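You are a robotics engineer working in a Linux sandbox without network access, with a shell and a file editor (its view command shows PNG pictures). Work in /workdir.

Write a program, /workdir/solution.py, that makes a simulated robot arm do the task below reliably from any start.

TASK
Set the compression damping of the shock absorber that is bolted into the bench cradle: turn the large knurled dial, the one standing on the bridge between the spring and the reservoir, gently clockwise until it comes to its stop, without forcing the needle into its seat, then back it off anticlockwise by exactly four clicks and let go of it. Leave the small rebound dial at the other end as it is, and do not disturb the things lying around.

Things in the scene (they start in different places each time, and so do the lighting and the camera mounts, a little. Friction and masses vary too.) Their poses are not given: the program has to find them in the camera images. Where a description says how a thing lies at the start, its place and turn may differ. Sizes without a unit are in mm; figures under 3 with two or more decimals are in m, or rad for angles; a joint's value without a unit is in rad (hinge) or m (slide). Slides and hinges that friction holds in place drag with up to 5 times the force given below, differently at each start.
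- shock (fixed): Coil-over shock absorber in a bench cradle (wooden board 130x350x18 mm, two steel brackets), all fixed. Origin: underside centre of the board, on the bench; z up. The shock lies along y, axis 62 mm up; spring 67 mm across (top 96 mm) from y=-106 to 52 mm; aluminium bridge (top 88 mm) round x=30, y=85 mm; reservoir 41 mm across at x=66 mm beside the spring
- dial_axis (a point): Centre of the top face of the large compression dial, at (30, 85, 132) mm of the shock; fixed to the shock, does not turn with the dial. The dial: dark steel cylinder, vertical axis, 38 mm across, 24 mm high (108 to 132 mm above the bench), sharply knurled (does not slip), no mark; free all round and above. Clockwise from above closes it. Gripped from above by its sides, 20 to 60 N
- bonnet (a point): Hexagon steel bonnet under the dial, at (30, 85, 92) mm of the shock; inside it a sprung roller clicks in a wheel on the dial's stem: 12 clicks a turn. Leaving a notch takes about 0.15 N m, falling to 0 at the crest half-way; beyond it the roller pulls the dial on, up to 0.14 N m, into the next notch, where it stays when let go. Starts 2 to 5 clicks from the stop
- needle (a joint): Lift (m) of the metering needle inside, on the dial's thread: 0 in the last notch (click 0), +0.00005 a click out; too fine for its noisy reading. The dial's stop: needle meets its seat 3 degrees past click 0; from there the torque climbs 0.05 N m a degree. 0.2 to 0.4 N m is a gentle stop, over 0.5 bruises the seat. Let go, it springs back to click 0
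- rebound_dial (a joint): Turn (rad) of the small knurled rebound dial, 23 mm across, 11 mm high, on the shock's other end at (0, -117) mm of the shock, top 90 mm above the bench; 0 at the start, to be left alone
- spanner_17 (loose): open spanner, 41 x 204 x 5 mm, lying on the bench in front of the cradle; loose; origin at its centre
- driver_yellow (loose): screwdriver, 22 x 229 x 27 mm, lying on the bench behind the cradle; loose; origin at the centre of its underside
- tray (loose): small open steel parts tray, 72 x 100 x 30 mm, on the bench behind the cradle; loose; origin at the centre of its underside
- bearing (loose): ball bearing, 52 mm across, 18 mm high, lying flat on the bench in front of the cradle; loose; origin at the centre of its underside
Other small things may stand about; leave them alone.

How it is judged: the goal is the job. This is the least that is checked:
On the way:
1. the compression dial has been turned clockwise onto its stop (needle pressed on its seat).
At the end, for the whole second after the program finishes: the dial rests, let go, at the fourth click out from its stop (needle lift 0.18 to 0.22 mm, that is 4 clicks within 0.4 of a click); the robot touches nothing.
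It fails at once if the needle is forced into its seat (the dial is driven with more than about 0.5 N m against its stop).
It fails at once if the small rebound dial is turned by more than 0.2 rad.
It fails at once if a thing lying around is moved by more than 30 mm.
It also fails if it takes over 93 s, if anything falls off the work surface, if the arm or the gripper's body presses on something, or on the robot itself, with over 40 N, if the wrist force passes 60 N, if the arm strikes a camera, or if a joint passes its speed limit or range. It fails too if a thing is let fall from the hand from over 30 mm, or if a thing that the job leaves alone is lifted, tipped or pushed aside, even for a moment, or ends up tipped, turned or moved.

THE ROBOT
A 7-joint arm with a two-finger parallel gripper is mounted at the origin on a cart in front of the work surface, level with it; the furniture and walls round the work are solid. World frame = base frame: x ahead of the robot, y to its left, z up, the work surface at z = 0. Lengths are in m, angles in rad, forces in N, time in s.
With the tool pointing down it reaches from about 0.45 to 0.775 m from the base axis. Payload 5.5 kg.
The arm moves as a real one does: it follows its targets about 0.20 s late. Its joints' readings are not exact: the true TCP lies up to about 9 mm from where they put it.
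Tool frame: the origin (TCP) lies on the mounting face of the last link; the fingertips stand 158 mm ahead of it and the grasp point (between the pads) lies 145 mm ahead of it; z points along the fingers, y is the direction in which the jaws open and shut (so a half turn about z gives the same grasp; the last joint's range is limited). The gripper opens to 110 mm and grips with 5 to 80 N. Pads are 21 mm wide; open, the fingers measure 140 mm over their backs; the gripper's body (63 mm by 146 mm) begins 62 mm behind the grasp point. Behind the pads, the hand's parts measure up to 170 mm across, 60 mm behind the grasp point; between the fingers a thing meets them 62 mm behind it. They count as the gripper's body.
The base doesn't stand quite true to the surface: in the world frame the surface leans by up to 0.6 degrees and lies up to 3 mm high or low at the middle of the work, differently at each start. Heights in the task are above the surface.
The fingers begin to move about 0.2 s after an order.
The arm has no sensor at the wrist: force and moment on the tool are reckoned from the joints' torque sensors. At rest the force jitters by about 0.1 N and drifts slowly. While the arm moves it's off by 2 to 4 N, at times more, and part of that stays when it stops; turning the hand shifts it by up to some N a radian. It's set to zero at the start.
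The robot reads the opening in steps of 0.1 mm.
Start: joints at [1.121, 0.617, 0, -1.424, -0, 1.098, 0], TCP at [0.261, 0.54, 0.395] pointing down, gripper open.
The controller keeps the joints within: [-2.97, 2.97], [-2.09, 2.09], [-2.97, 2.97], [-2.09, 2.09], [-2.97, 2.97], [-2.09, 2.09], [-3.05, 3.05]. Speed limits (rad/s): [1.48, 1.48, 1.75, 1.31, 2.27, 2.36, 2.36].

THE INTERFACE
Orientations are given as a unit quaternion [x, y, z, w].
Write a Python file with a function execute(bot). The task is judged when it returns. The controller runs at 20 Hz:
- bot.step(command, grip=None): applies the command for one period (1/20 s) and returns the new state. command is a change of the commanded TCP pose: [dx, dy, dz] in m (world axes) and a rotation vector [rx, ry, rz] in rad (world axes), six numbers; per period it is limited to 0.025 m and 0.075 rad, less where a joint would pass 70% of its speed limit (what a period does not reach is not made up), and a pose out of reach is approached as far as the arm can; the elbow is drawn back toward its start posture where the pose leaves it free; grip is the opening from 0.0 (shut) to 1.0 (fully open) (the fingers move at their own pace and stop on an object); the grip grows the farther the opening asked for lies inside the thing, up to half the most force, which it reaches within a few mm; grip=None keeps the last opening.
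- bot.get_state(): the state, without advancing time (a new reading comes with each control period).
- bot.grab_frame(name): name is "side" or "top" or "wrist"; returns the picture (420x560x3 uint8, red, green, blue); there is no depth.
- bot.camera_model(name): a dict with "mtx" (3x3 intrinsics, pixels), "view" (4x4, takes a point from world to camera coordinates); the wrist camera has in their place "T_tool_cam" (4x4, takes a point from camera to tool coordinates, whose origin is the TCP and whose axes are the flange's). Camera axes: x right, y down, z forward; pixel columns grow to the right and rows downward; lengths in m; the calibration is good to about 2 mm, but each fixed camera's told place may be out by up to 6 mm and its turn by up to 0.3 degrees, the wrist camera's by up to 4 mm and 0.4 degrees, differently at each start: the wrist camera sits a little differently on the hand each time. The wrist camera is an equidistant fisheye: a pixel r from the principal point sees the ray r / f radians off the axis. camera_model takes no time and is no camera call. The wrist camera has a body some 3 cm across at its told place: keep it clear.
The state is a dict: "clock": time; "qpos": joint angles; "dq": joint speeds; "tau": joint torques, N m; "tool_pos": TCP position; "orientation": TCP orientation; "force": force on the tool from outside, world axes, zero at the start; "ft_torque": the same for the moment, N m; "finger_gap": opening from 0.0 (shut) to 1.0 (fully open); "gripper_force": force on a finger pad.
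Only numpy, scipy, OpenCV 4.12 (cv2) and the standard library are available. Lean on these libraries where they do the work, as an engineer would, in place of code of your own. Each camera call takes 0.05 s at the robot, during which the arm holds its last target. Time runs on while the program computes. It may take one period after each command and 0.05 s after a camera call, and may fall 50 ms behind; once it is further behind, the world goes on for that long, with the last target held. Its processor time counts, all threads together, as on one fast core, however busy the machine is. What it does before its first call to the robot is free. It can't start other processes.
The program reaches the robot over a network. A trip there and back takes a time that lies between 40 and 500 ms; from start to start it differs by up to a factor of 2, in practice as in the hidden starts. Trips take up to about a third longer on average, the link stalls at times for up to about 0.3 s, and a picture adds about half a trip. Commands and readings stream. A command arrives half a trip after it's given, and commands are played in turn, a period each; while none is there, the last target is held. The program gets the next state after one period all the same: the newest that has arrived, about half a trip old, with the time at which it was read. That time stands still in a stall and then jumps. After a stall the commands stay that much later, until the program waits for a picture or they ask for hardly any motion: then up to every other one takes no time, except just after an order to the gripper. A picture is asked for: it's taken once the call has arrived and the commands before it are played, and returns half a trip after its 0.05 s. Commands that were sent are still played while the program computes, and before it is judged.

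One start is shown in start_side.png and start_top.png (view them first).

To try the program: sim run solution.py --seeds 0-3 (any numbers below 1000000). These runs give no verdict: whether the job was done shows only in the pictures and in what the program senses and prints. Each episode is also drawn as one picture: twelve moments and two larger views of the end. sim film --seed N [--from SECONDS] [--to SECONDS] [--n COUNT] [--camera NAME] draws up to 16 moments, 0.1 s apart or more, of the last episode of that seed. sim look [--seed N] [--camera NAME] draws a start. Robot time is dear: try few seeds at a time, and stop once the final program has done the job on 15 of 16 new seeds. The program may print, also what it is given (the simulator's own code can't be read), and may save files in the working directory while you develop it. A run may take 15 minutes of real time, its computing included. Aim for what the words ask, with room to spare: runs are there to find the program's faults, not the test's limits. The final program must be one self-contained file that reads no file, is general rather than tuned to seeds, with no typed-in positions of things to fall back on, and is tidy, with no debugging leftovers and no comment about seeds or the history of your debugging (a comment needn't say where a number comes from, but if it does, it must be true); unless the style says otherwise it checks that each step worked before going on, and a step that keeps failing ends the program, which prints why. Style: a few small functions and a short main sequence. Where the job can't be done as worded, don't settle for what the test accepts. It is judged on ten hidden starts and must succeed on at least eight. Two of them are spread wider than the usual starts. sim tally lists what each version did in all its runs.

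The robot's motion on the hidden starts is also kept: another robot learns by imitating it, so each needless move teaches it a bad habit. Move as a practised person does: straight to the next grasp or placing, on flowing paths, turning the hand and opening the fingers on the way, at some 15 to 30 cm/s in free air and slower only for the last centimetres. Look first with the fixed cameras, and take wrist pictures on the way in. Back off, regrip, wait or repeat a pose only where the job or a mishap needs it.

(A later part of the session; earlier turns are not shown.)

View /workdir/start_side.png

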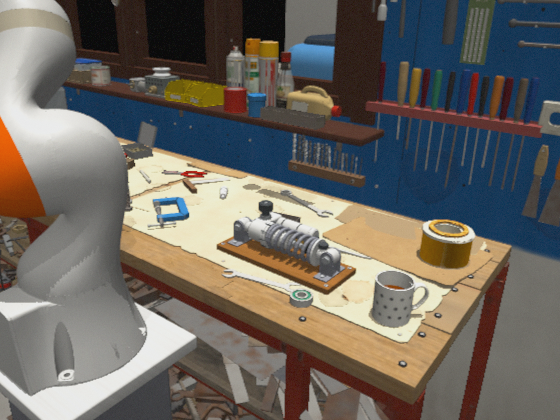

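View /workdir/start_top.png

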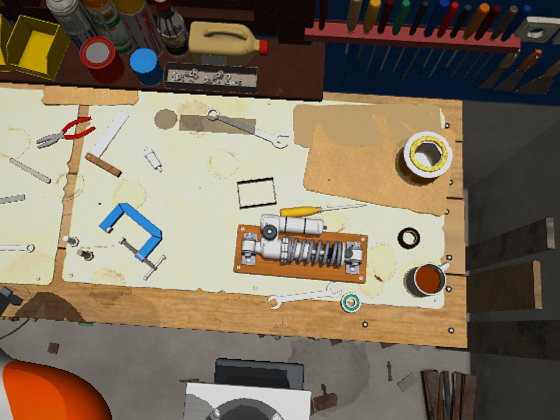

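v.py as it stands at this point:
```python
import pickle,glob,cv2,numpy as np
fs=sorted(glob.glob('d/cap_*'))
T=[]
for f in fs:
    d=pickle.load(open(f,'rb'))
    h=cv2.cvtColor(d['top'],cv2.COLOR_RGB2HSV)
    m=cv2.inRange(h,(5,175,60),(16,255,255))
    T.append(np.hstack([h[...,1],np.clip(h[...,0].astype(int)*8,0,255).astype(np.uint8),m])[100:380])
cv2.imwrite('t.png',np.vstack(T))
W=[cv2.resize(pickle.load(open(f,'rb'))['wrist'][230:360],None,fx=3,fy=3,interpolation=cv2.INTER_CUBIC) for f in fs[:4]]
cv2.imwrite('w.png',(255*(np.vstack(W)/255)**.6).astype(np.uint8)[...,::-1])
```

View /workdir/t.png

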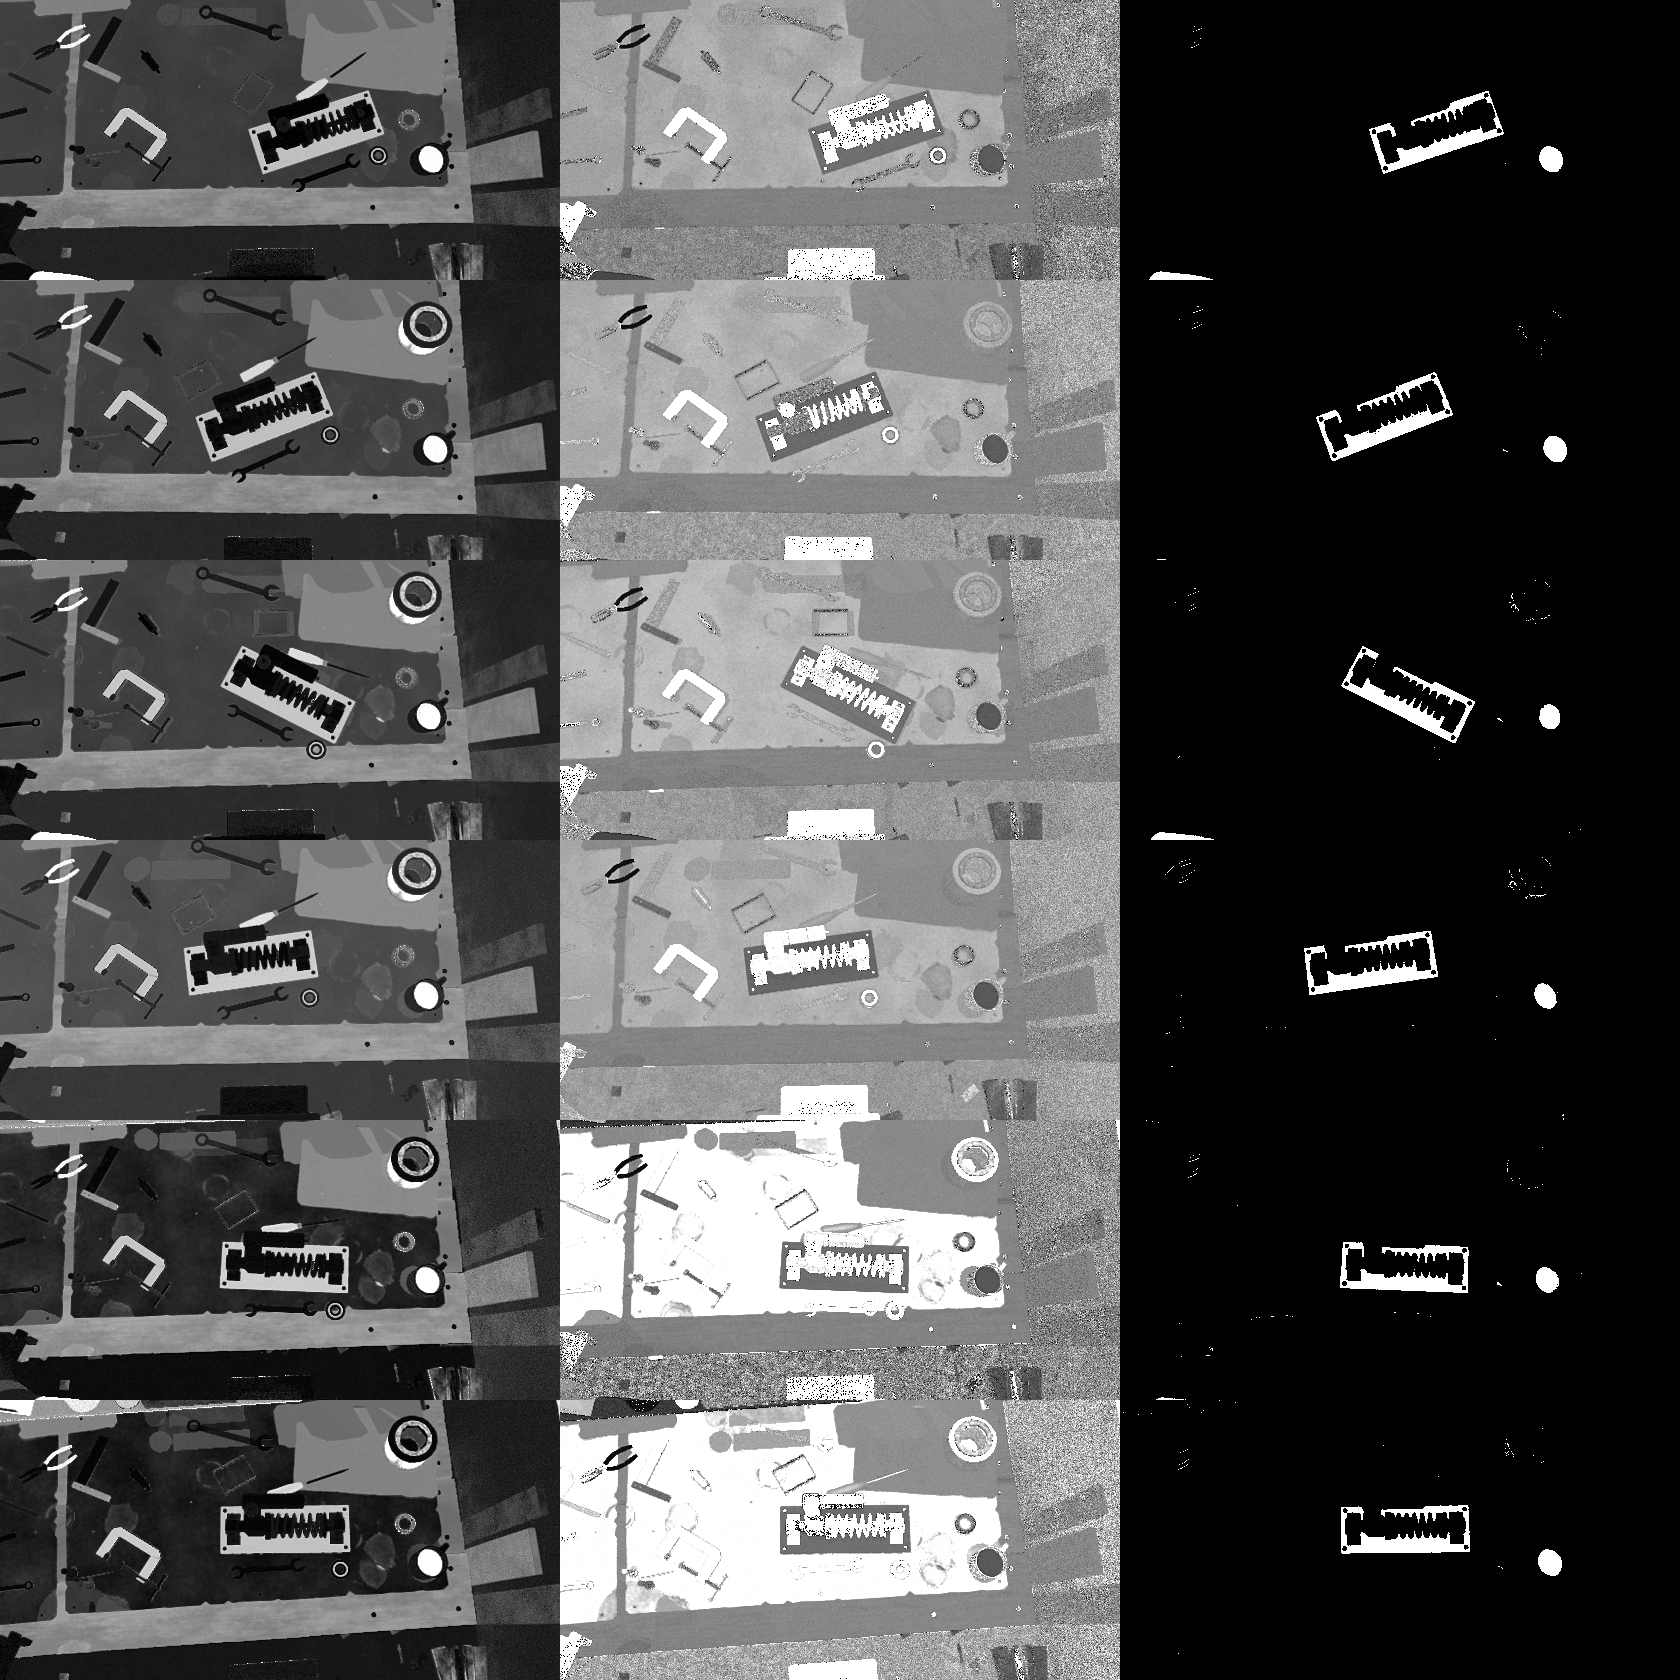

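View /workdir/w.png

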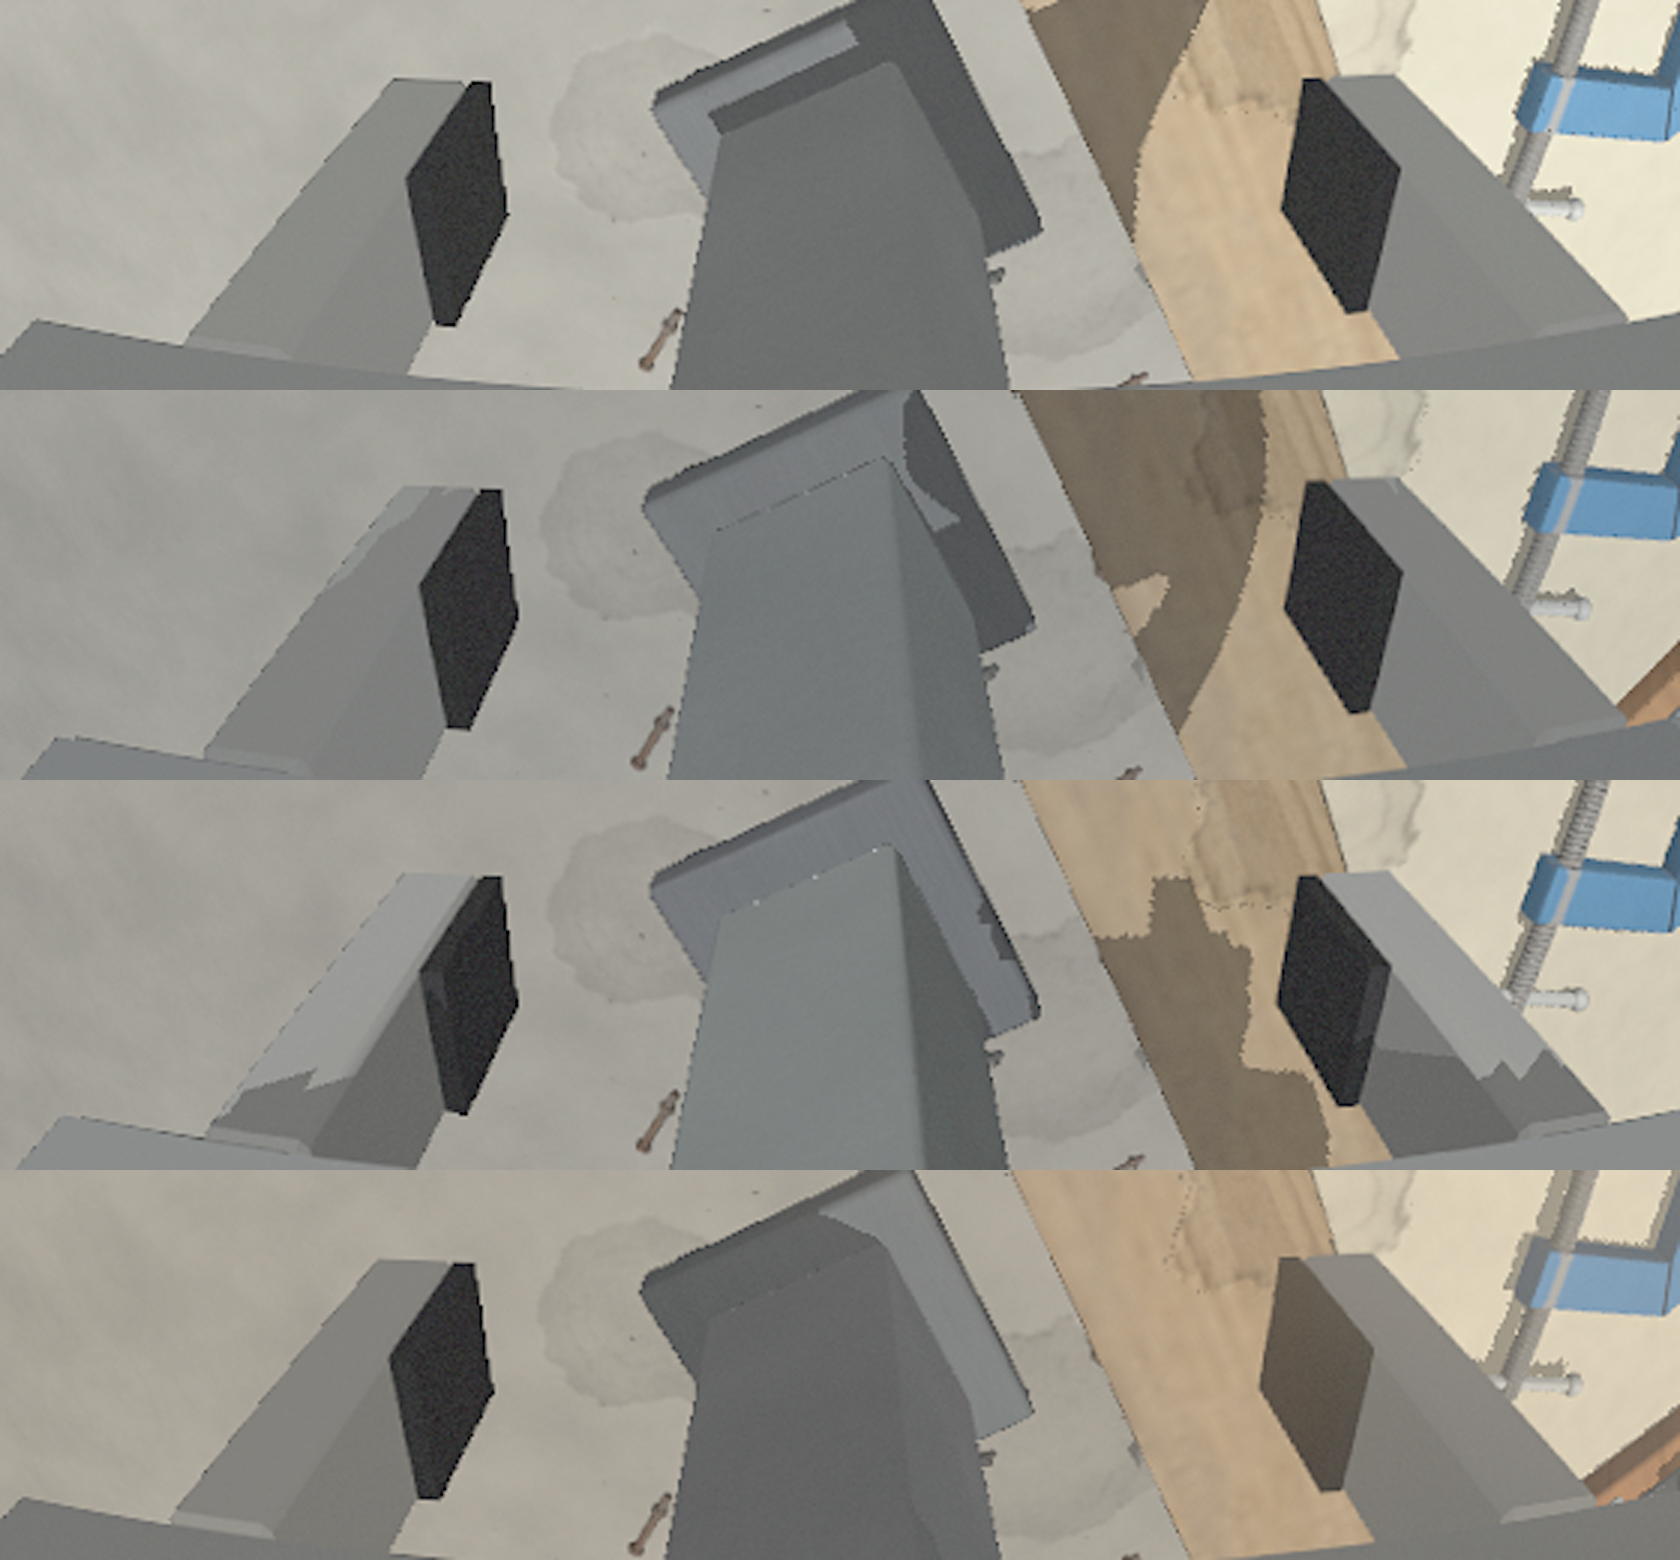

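```bash
cd /workdir; cat > base.py <<'E'
import numpy as np, cv2, pickle, time
from scipy.spatial.transform import Rotation as Rot
def to_plane(cam, px, z):
    pose=np.linalg.inv(cam['view'])
    rays=np.c_[px,np.ones(len(px))]@np.linalg.inv(cam['mtx']).T@pose[:3,:3].T
    return pose[:3,3]+rays*((z-pose[2,3])/rays[:,2:])
def to_px(cam,p):
    v=cam['mtx']@(cam['view']@np.r_[p,1])[:3]; return v[:2]/v[2]
def find(img,cam):
    h=cv2.cvtColor(img,cv2.COLOR_RGB2HSV)
    m=cv2.inRange(h,(5,175,50),(16,255,255))
    m=cv2.morphologyEx(m,cv2.MORPH_CLOSE,np.ones((3,3)))
    best=None
    for c in cv2.findContours(m,cv2.RETR_EXTERNAL,cv2.CHAIN_APPROX_SIMPLE)[0]:
        if len(c)<10: continue
        ctr,(w,l),a=cv2.minAreaRect(to_plane(cam,c[:,0],.018)[:,:2].astype(np.float32))
        if w>l: w,l,a=l,w,a+90
        e=abs(w-.13)+abs(l-.35)
        if best is None or e<best[0]: best=(e,ctr,a,w,l)
    e,ctr,a,w,l=best
    g=cv2.blur(h[...,2],(9,9))
    cs=[np.r_[ctr,0]+Rot.from_euler('z',a+k,degrees=True).apply([.03,.085,.132]) for k in (0,180)]
    v=[g[tuple(np.round(to_px(cam,c)).astype(int)[::-1])] for c in cs]
    print(best,v)
    return cs[int(np.argmin(v))]
class Arm:
    def __init__(s,bot):
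        s.bot=bot; st=bot.get_state(); s.p=st['tool_pos'].copy(); s.R=Rot.from_quat(st['orientation']); s.log=[]; s.st=st; s.tag=''; s.pics=[]
    def step(s,p,R,grip=None):
        s.st=s.bot.step(np.r_[p-s.p,(R*s.R.inv()).as_rotvec()],grip); s.p=p.copy(); s.R=R
        s.log.append(dict(s.st,p=p.copy(),R=R.as_quat(),tag=s.tag))
    def move(s,p,R,T,grip=None):
        p0,R0=s.p,s.R; rv=(R*R0.inv()).as_rotvec(); n=int(T*20)
        for i in range(1,n+1):
            u=(1-np.cos(np.pi*i/n))/2
            s.step(p0+u*(p-p0),Rot.from_rotvec(u*rv)*R0,grip)
    def hold(s,T,grip=None): s.move(s.p,s.R,T,grip)
    def pic(s):
        im=s.bot.grab_frame('wrist'); s.pics.append((im,s.bot.get_state(),s.p.copy(),s.R.as_quat()))
def down(yaw): return Rot.from_euler('z',yaw)*Rot.from_euler('y',np.pi)
E
cat base.py - > e1.py <<'E'
def execute(bot):
    top=bot.grab_frame('top'); cam=bot.camera_model('top')
    d=find(top,cam); print(d)
    a=Arm(bot); R=down(1.121)
    a.tag='go'; a.move(d+[0,0,.158+.06],R,3); a.pic(); a.hold(.8); a.pic()
    a.move(d+[0,0,.158+.02],R,.6); a.hold(.8); a.pic()
    a.tag='free'
    a.move(a.p,down(1.121-1.2),2.5); a.hold(1); a.pic()
    for k in range(3):
        a.move(a.p,down(1.121-1.2-.5236*(k+1)),1); a.hold(.8)
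    a.pic()
    pickle.dump(dict(top=top,cam=cam,w=bot.camera_model('wrist'),d=d,log=a.log,pics=a.pics),open('d/e1_%.3f.pkl'%d[1],'wb'))
E
sim run e1.py --seeds 0-3; python3 -c "import matplotlib"; ls d
```

```text
seed 0: ran (16.42 s)
  peaks (forces smoothed over 0.04 s; joint_speed as a share of its limit): {'wrist_N': 0.79, 'joint_speed': 0.33}
  printed:
    (0.002839397192001325, (0.540999174118042, 0.0010967105627059937), 21.302555084228516, 0.12894538044929504, 0.3482152223587036) [np.uint8(92), np.uint8(97)]
    [0.53806954 0.09118787 0.132     ]
seed 1: ran (16.42 s)
  peaks (forces smoothed over 0.04 s; joint_speed as a share of its limit): {'wrist_N': 0.86, 'joint_speed': 0.43}
  printed:
    (0.0050762253999709905, (0.5432283282279968, 0.021418258547782898), 7.114389896392822, 0.12839646637439728, 0.3465273082256317) [np.uint8(84), np.uint8(75)]
    [ 0.52398661 -0.06664284  0.132     ]
seed 2: ran (16.45 s)
  peaks (forces smoothed over 0.04 s; joint_speed as a share of its limit): {'wrist_N': 0.83, 'joint_speed': 0.41}
  printed:
    (0.003504614830017072, (0.5284379124641418, -0.071251779794693), 151.37903213500977, 0.1280847191810608, 0.3484106659889221) [np.uint8(111), np.uint8(91)]
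    [ 0.59548826 -0.01100852  0.132     ]
seed 3: ran (16.44 s)
  peaks (forces smoothed over 0.04 s; joint_speed as a share of its limit): {'wrist_N': 0.85, 'joint_speed': 0.43}
  printed:
    (0.006618361473083478, (0.5302296876907349, -0.15027864277362823), 17.50018882751465, 0.1277965009212494, 0.3455851376056671) [np.uint8(88), np.uint8(95)]
    [ 0.53328091 -0.06019152  0.132     ]
seed 0 drawn, picture: /workdir/pics/film_10_0.png
seed 1 drawn, picture: /workdir/pics/film_10_1.png
seed 2 drawn, picture: /workdir/pics/film_10_2.png
seed 3 drawn, picture: /workdir/pics/film_10_3.png
4 run
cap_1799223902863.pkl
cap_1799223903034.pkl
cap_1799223903044.pkl
cap_1799223903153.pkl
cap_1799223907823.pkl
cap_1799223907961.pkl
e1_-0.011.pkl
e1_-0.060.pkl
e1_-0.067.pkl
e1_0.091.pkl
Traceback (most recent call last):
  File "<string>", line 1, in <module>
    import matplotlib
ModuleNotFoundError: No module named 'matplotlib'
```

```bash
cd /workdir; cat > plot.py <<'E'
import numpy as np,cv2
COL=[(0,0,220),(0,150,0),(220,0,0),(0,0,0),(200,0,200)]
def panel(x,ys,title,w=900,h=260,yl=None):
    im=np.full((h,w,3),255,np.uint8); x=np.asarray(x,float); ys=np.atleast_2d(np.asarray(ys,float))
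    lo,hi=yl or (ys.min(),ys.max()+1e-9); X=lambda v:45+(v-x.min())/np.ptp(x)*(w-55); Y=lambda v:h-18-(v-lo)/(hi-lo)*(h-36)
    def ticks(a,b,n):
        s=10**np.floor(np.log10((b-a)/n)); s*=min([k for k in(1,2,5,10) if (b-a)/(s*k)<=n]); return np.arange(np.ceil(a/s)*s,b,s)
    for t in ticks(lo,hi,10): cv2.line(im,(45,int(Y(t))),(w,int(Y(t))),(220,)*3); cv2.putText(im,'%.3g'%round(t,6),(0,int(Y(t))+4),0,.38,(0,0,0))
    for t in ticks(x.min(),x.max(),20): cv2.line(im,(int(X(t)),15),(int(X(t)),h-18),(220,)*3); cv2.putText(im,'%.4g'%round(t,6),(int(X(t))-8,h-4),0,.38,(0,0,0))
    for y,c in zip(ys,COL): cv2.polylines(im,[np.c_[X(x),Y(y)].astype(np.int32)],False,c,1,cv2.LINE_AA)
    cv2.putText(im,title,(50,12),0,.45,(0,0,0)); return im
E
cat > v.py <<'E'
import pickle,glob,cv2,numpy as np
from plot import panel
from scipy.spatial.transform import Rotation as Rot
W=[];P=[]
for f in sorted(glob.glob('d/e1_*')):
    d=pickle.load(open(f,'rb')); L=d['log']; g=lambda k:np.array([l[k] for l in L])
    W.append(np.hstack([d['pics'][i][0] for i in (0,2,4)]))
    t=g('clock')
    P.append(np.hstack([panel(t,[g('ft_torque')[:,2],g('tau')[:,6],g('dq')[:,6]/10],f,650),panel(t,g('force').T,'F',650),panel(t,np.clip((g('tool_pos')-g('p')).T*1e3,-3,3),'err',650)]))
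    for im,s,p,R in d['pics']: print(s['clock'],(s['tool_pos']-p)*1e3,np.degrees((Rot.from_quat(s['orientation'])*Rot.from_quat(R).inv()).as_rotvec()), s['qpos'].round(2))
cv2.imwrite('w.png',np.vstack(W)[...,::-1]); cv2.imwrite('p.png',np.vstack(P))
E
python3 v.py
```

View /workdir/w.png

View /workdir/p.png

```text
3.3083 [-2.19834439  3.71516403  0.29488092] [-0.00543905 -0.00167538 -0.01342415] [ 0.05  0.66 -0.09 -1.48  0.06  1.   -1.18]
4.2833 [ 1.97349743e-03 -9.62645855e-05 -1.25325990e-03] [2.90703104e-04 3.76070596e-04 8.53346496e-05] [ 0.03  0.66 -0.07 -1.48  0.05  1.   -1.17]
5.8583 [ 0.00280899 -0.0010717   0.0024459 ] [4.51219315e-05 6.01578228e-05 1.97291839e-04] [ 0.01  0.72 -0.04 -1.5   0.03  0.93 -1.16]
9.5333 [ 0.00064289 -0.00605851 -0.00649238] [-6.04916849e-05  1.06523503e-03  7.55960491e-05] [ 0.08  0.72 -0.14 -1.5   0.12  0.93 -0.02]
15.1083 [ 0.00091025 -0.00580704 -0.00699534] [5.40964832e-05 1.34331915e-03 4.39408427e-04] [ 0.09  0.72 -0.16 -1.5   0.13  0.93  1.54]
3.3 [-1.90450373  4.36859397  0.32528509] [-0.00590973 -0.00135623 -0.01394966] [-0.01  0.55 -0.13 -1.68  0.09  0.92 -1.29]
4.275 [-0.00088816 -0.00234484 -0.00498128] [-1.54009677e-04  4.36688464e-04  1.33645929e-05] [-0.04  0.55 -0.1  -1.67  0.06  0.92 -1.28]
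5.85 [0.00100455 0.00079976 0.00078491] [ 4.55411338e-05 -5.98293013e-05  2.42303479e-04] [-0.07  0.61 -0.06 -1.7   0.04  0.84 -1.27]
9.525 [ 1.72708032e-05 -2.82941179e-03 -6.96711813e-03] [-2.80060979e-05  8.15450349e-04  1.84411305e-04] [ 0.    0.61 -0.16 -1.7   0.12  0.84 -0.13]
15.1 [-0.0013317  -0.00258016 -0.00665664] [8.08878048e-05 1.16863337e-03 9.89606082e-04] [ 0.02  0.62 -0.18 -1.7   0.14  0.84  1.43]
3.3 [-1.71034834  4.10735463  0.30209052] [-0.00606115 -0.00110676 -0.01424806] [-0.01  0.53 -0.14 -1.71  0.09  0.91 -1.31]
4.2667 [-0.00183171 -0.00214627 -0.00186275] [-6.60195363e-05  5.54395890e-05 -1.09750510e-05] [-0.05  0.53 -0.11 -1.7   0.07  0.91 -1.3 ]
5.8333 [-0.00320328 -0.00244896 -0.00049599] [-1.97246383e-04  3.28344897e-04 -2.80330134e-05] [-0.08  0.59 -0.06 -1.73  0.05  0.82 -1.28]
9.5083 [-0.00325976 -0.00236094 -0.00732562] [-5.88000180e-05  1.27271373e-03  5.69559915e-04] [-0.01  0.6  -0.16 -1.73  0.12  0.83 -0.14]
15.075 [-0.00344462 -0.00187586 -0.00738931] [0.0002283  0.00123468 0.0013987 ] [ 0.01  0.6  -0.18 -1.73  0.14  0.83  1.42]
3.3 [-1.82530739  3.0210488   0.2971292 ] [-0.0035292  -0.00153679 -0.01266643] [ 0.23  0.56 -0.08 -1.65  0.05  0.93 -0.99]
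4.2667 [ 0.00039854 -0.00208879 -0.00147637] [ 4.87942252e-05  2.13866361e-04 -2.29836297e-04] [ 0.21  0.57 -0.06 -1.65  0.04  0.93 -0.98]
5.8417 [ 1.34160118e-03 -6.13425310e-05  2.07165071e-03] [ 0.00012029 -0.00024084 -0.00015086] [ 0.19  0.63 -0.03 -1.67  0.03  0.85 -0.97]
9.5167 [ 0.00119219 -0.00375423 -0.00444521] [-0.00034635  0.00054227 -0.00022181] [ 0.28  0.63 -0.15 -1.67  0.12  0.85  0.16]
15.0833 [ 0.00015947 -0.00319416 -0.00639891] [-0.00041815  0.00133531  0.00085144] [ 0.29  0.63 -0.17 -1.67  0.14  0.85  1.71]
```

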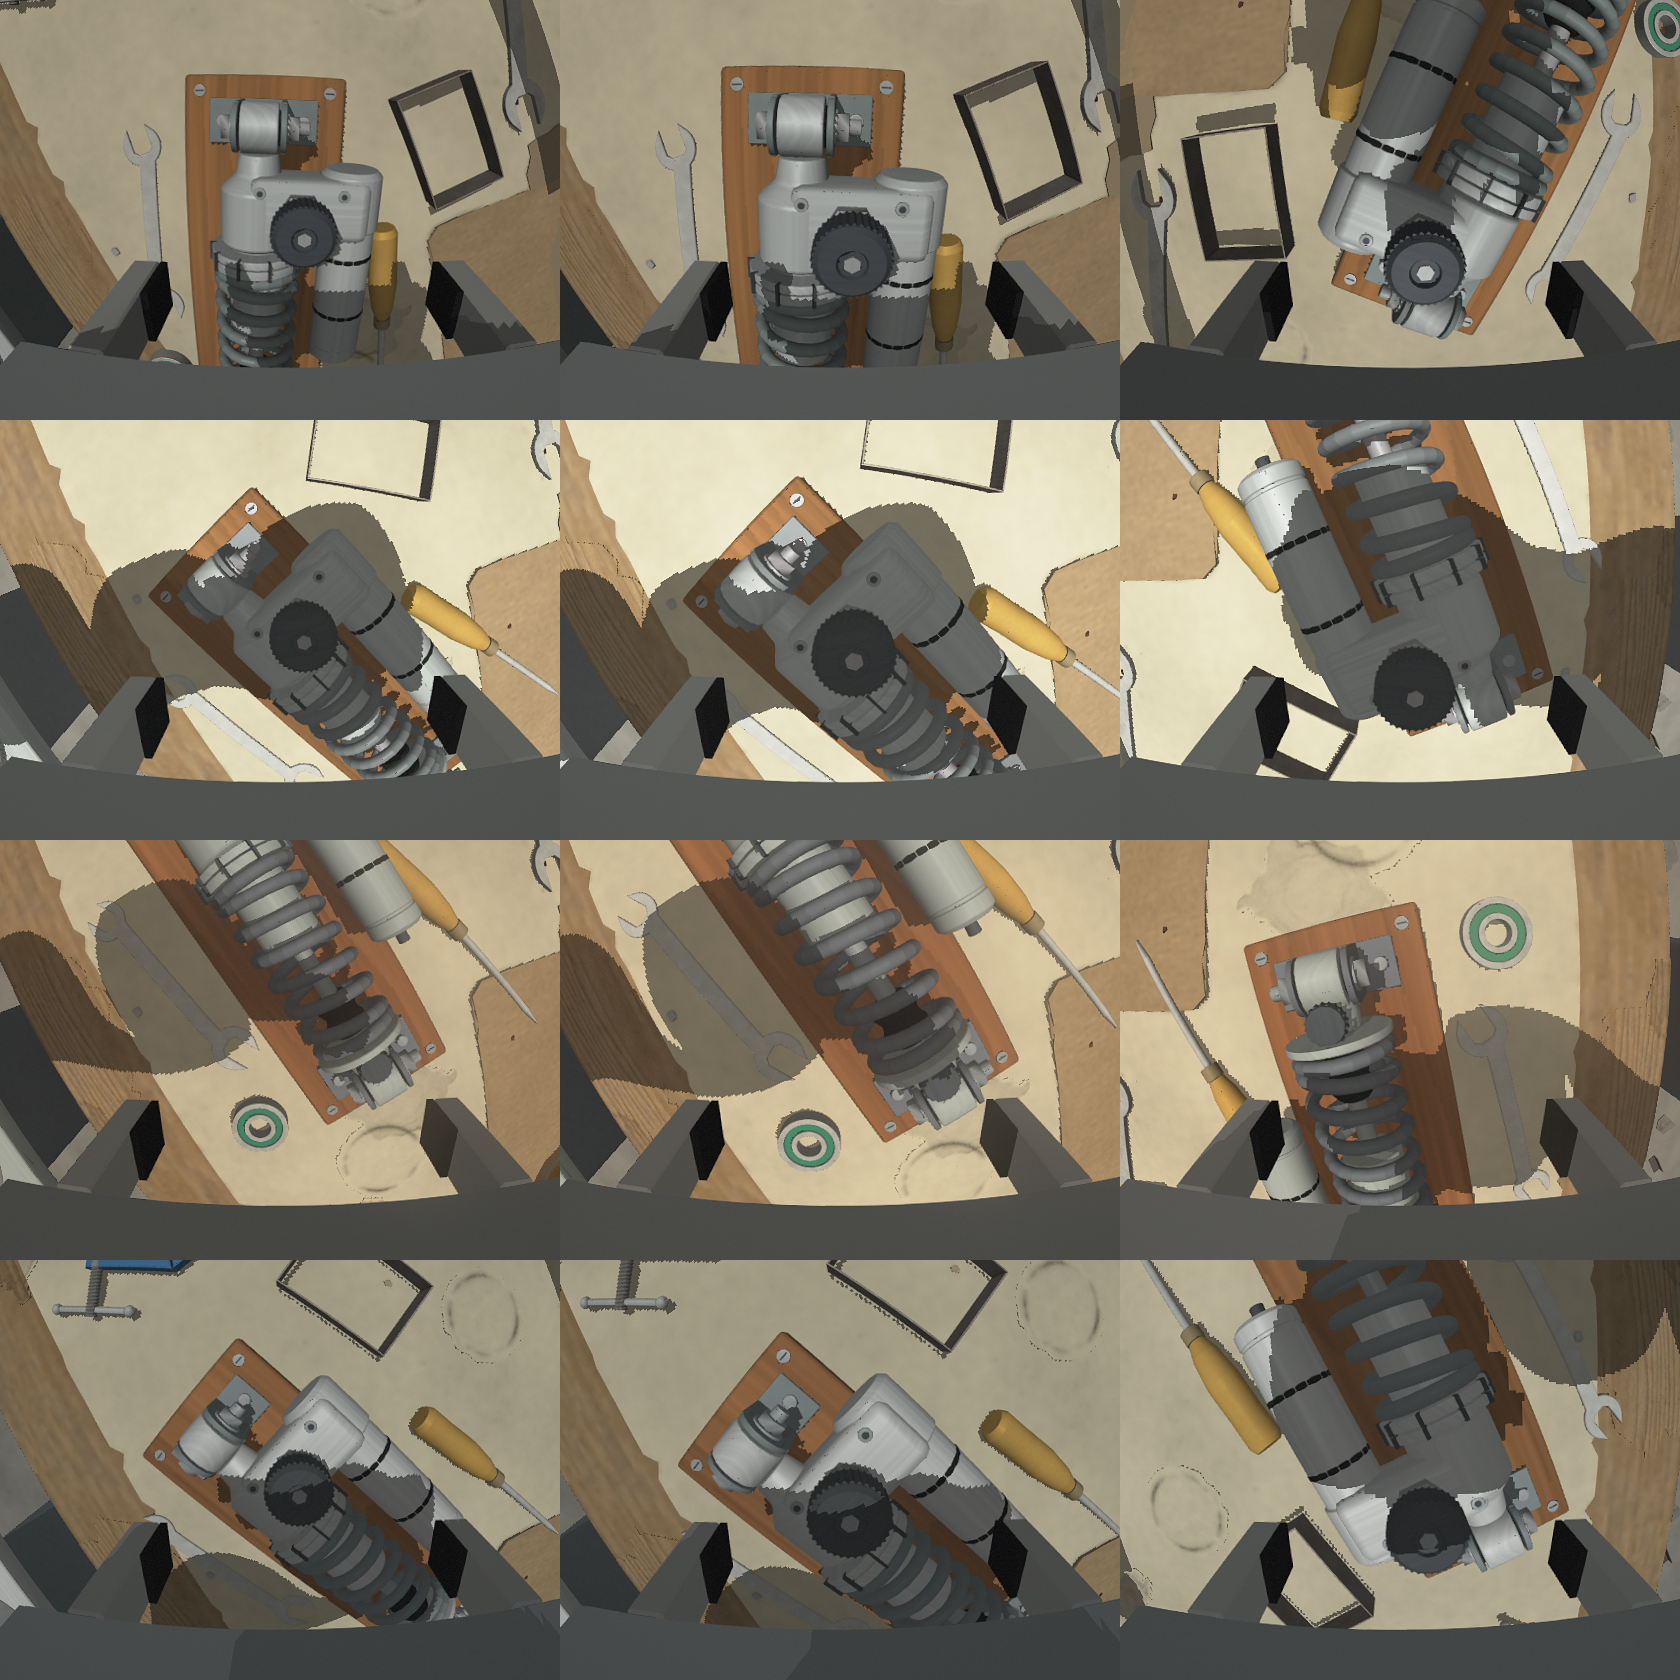

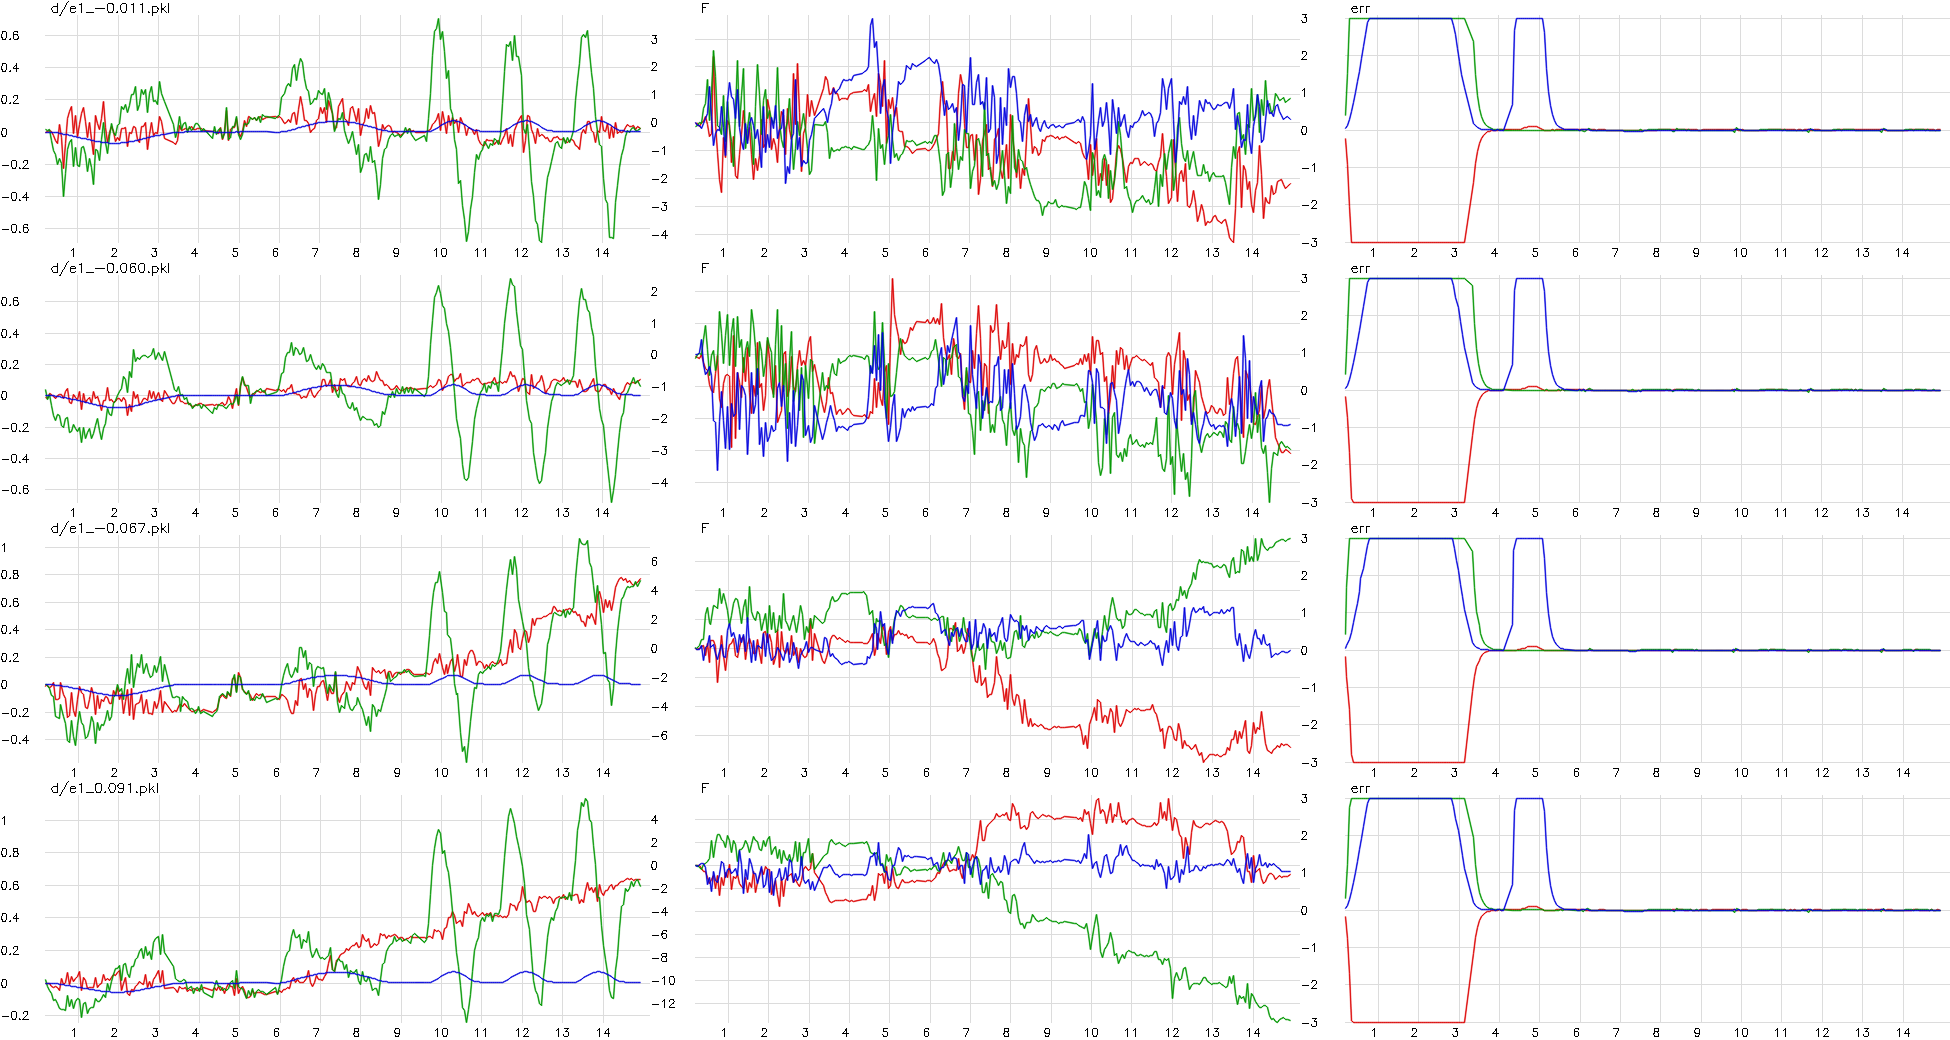

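```bash
cd /workdir; cat > vis.py <<'E'
import numpy as np, cv2
from scipy.ndimage import map_coordinates
from scipy.optimize import least_squares
def fisheye(cam):
    T=np.linalg.inv(cam['T_tool_cam']); K=cam['mtx']
    def project(p):
        c=p@T[:3,:3].T+T[:3,3]; r=np.hypot(c[:,0],c[:,1])+1e-12
        return K[:2,2]+K[0,0]*c[:,:2]*(np.arctan2(r,c[:,2])/r)[:,None]
    return project
def pinhole(cam):
    P=cam['mtx']@cam['view'][:3]
    def project(p):
        c=p@P[:,:3].T+P[:,3]; return c[:,:2]/c[:,2:]
    return project
def outline(project,solids,n=60):
    pts,nrm=[],[]
    for s in solids:
        px=project(s); h=cv2.convexHull(px.astype(np.float32),returnPoints=False)[:,0]; h=np.r_[h,h[0]]
        e=np.diff(px[h],axis=0); l=np.linalg.norm(e,axis=1); c=np.r_[0,np.cumsum(l)]
        u=np.interp((np.arange(n)+.5)/n*c[-1],c,np.arange(len(c))); i=u.astype(int)
        pts.append(s[h[i]]+(u-i)[:,None]*(s[h[i+1]]-s[h[i]])); nrm.append(e[i,::-1]*[1,-1]/l[i,None])
    return np.vstack(pts),np.vstack(nrm)
def sample(g,px): return map_coordinates(g,[px[...,1],px[...,0]],order=1,mode='nearest')
def match(gray,project,solids,reach):
    pts,n=outline(project,solids); px=project(pts); lg=np.log(gray+10)
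    sh=np.mgrid[-reach:reach+1,-reach:reach+1].reshape(2,-1).T[:,None]
    sc=np.clip(sample(lg,px+2*n+sh)-sample(lg,px-2*n+sh),-.4,.4).mean(1)/.4
    return sh[sc.argmax(),0],sc.max()
def fit(gray,project,solids,reach):
    sh,score=match(gray,project,solids,reach); off=np.zeros(3); al=np.arange(-4,4.1,.25)
    for _ in range(3):
        pts,n=outline(project,[s+off for s in solids]); px=project(pts)+sh; sh=0
        pr=px[:,None]+al[:,None]*n[:,None]
        a,b=sample(gray,pr+.75*n[:,None]),sample(gray,pr-.75*n[:,None])
        st=(a-b)/(a+b+20)**.5
        edge=pr[np.arange(len(px)),st.argmax(1)]
        r=least_squares(lambda d:((project(pts+d)-edge)*n).sum(1),np.zeros(3),x_scale=1e-3,loss='soft_l1',f_scale=.5)
        off+=r.x
    return off,score,np.mean(abs(r.fun)<1.2),edge
def dial(top,up,r=.019):
    a=np.linspace(0,2*np.pi,48,endpoint=False); ring=r*np.c_[np.cos(a),np.sin(a),0*a]
    return [np.vstack([top+ring,top+ring-.024*np.array(up)])]
def pads(th=.004,ln=.03,w=.0105):
    return [np.array([[x,s*y,z] for x in(-w,w) for y in(.055,.055+th) for z in(.158-ln,.158)]) for s in(-1,1)]
def grey(im): return cv2.GaussianBlur(cv2.cvtColor(im,cv2.COLOR_RGB2GRAY).astype(np.float32),(0,0),.7)
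E
cat > v.py <<'E'
import pickle,glob,time
from vis import *
from scipy.spatial.transform import Rotation as Rot
np.set_printoptions(precision=2,suppress=True)
C=[pickle.load(open(f,'rb')) for f in sorted(glob.glob('d/cap_*'))]
for ln in (.022,.024,.026,.028,.03,.032):
  for th in (.002,.003,.004):
    R=[fit(grey(d['wrist']),fisheye(d['wrist_m']),pads(th,ln),14) for d in C]
    print(ln,th,np.mean([r[0] for r in R],0)*1e3,np.mean([r[1:3] for r in R],0))
E
python3 v.py
```

```text
0.022 0.002 [-0.04 -1.45 -0.99] [0.76 0.77]
0.022 0.003 [ 0.55 -1.55 -3.21] [0.84 0.7 ]
0.022 0.004 [ 1.39 -1.63 -1.48] [0.92 0.61]
0.024 0.002 [-0.24 -1.44 -3.02] [0.84 0.7 ]
0.024 0.003 [ 0.57 -1.54 -1.32] [0.95 0.82]
0.024 0.004 [ 1.34 -1.55  0.22] [0.92 0.73]
0.026 0.002 [-0.18 -1.43 -1.16] [0.93 0.83]
0.026 0.003 [ 0.58 -1.5   0.29] [0.95 0.99]
0.026 0.004 [ 1.49 -1.63  1.84] [0.8  0.62]
0.028 0.002 [-0.11 -1.41  0.36] [0.94 0.91]
0.028 0.003 [ 0.61 -1.53  1.93] [0.84 0.78]
0.028 0.004 [ 1.59 -1.67  3.54] [0.68 0.51]
0.03 0.002 [-0.15 -1.42  2.11] [0.83 0.7 ]
0.03 0.003 [ 0.62 -1.54  3.62] [0.69 0.67]
0.03 0.004 [ 1.19 -1.52  1.02] [0.62 0.53]
0.032 0.002 [-0.09 -1.47  3.15] [0.69 0.66]
0.032 0.003 [ 0.6  -1.54  1.06] [0.65 0.7 ]
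0.032 0.004 [ 1.31 -1.47  0.24] [0.61 0.53]
```

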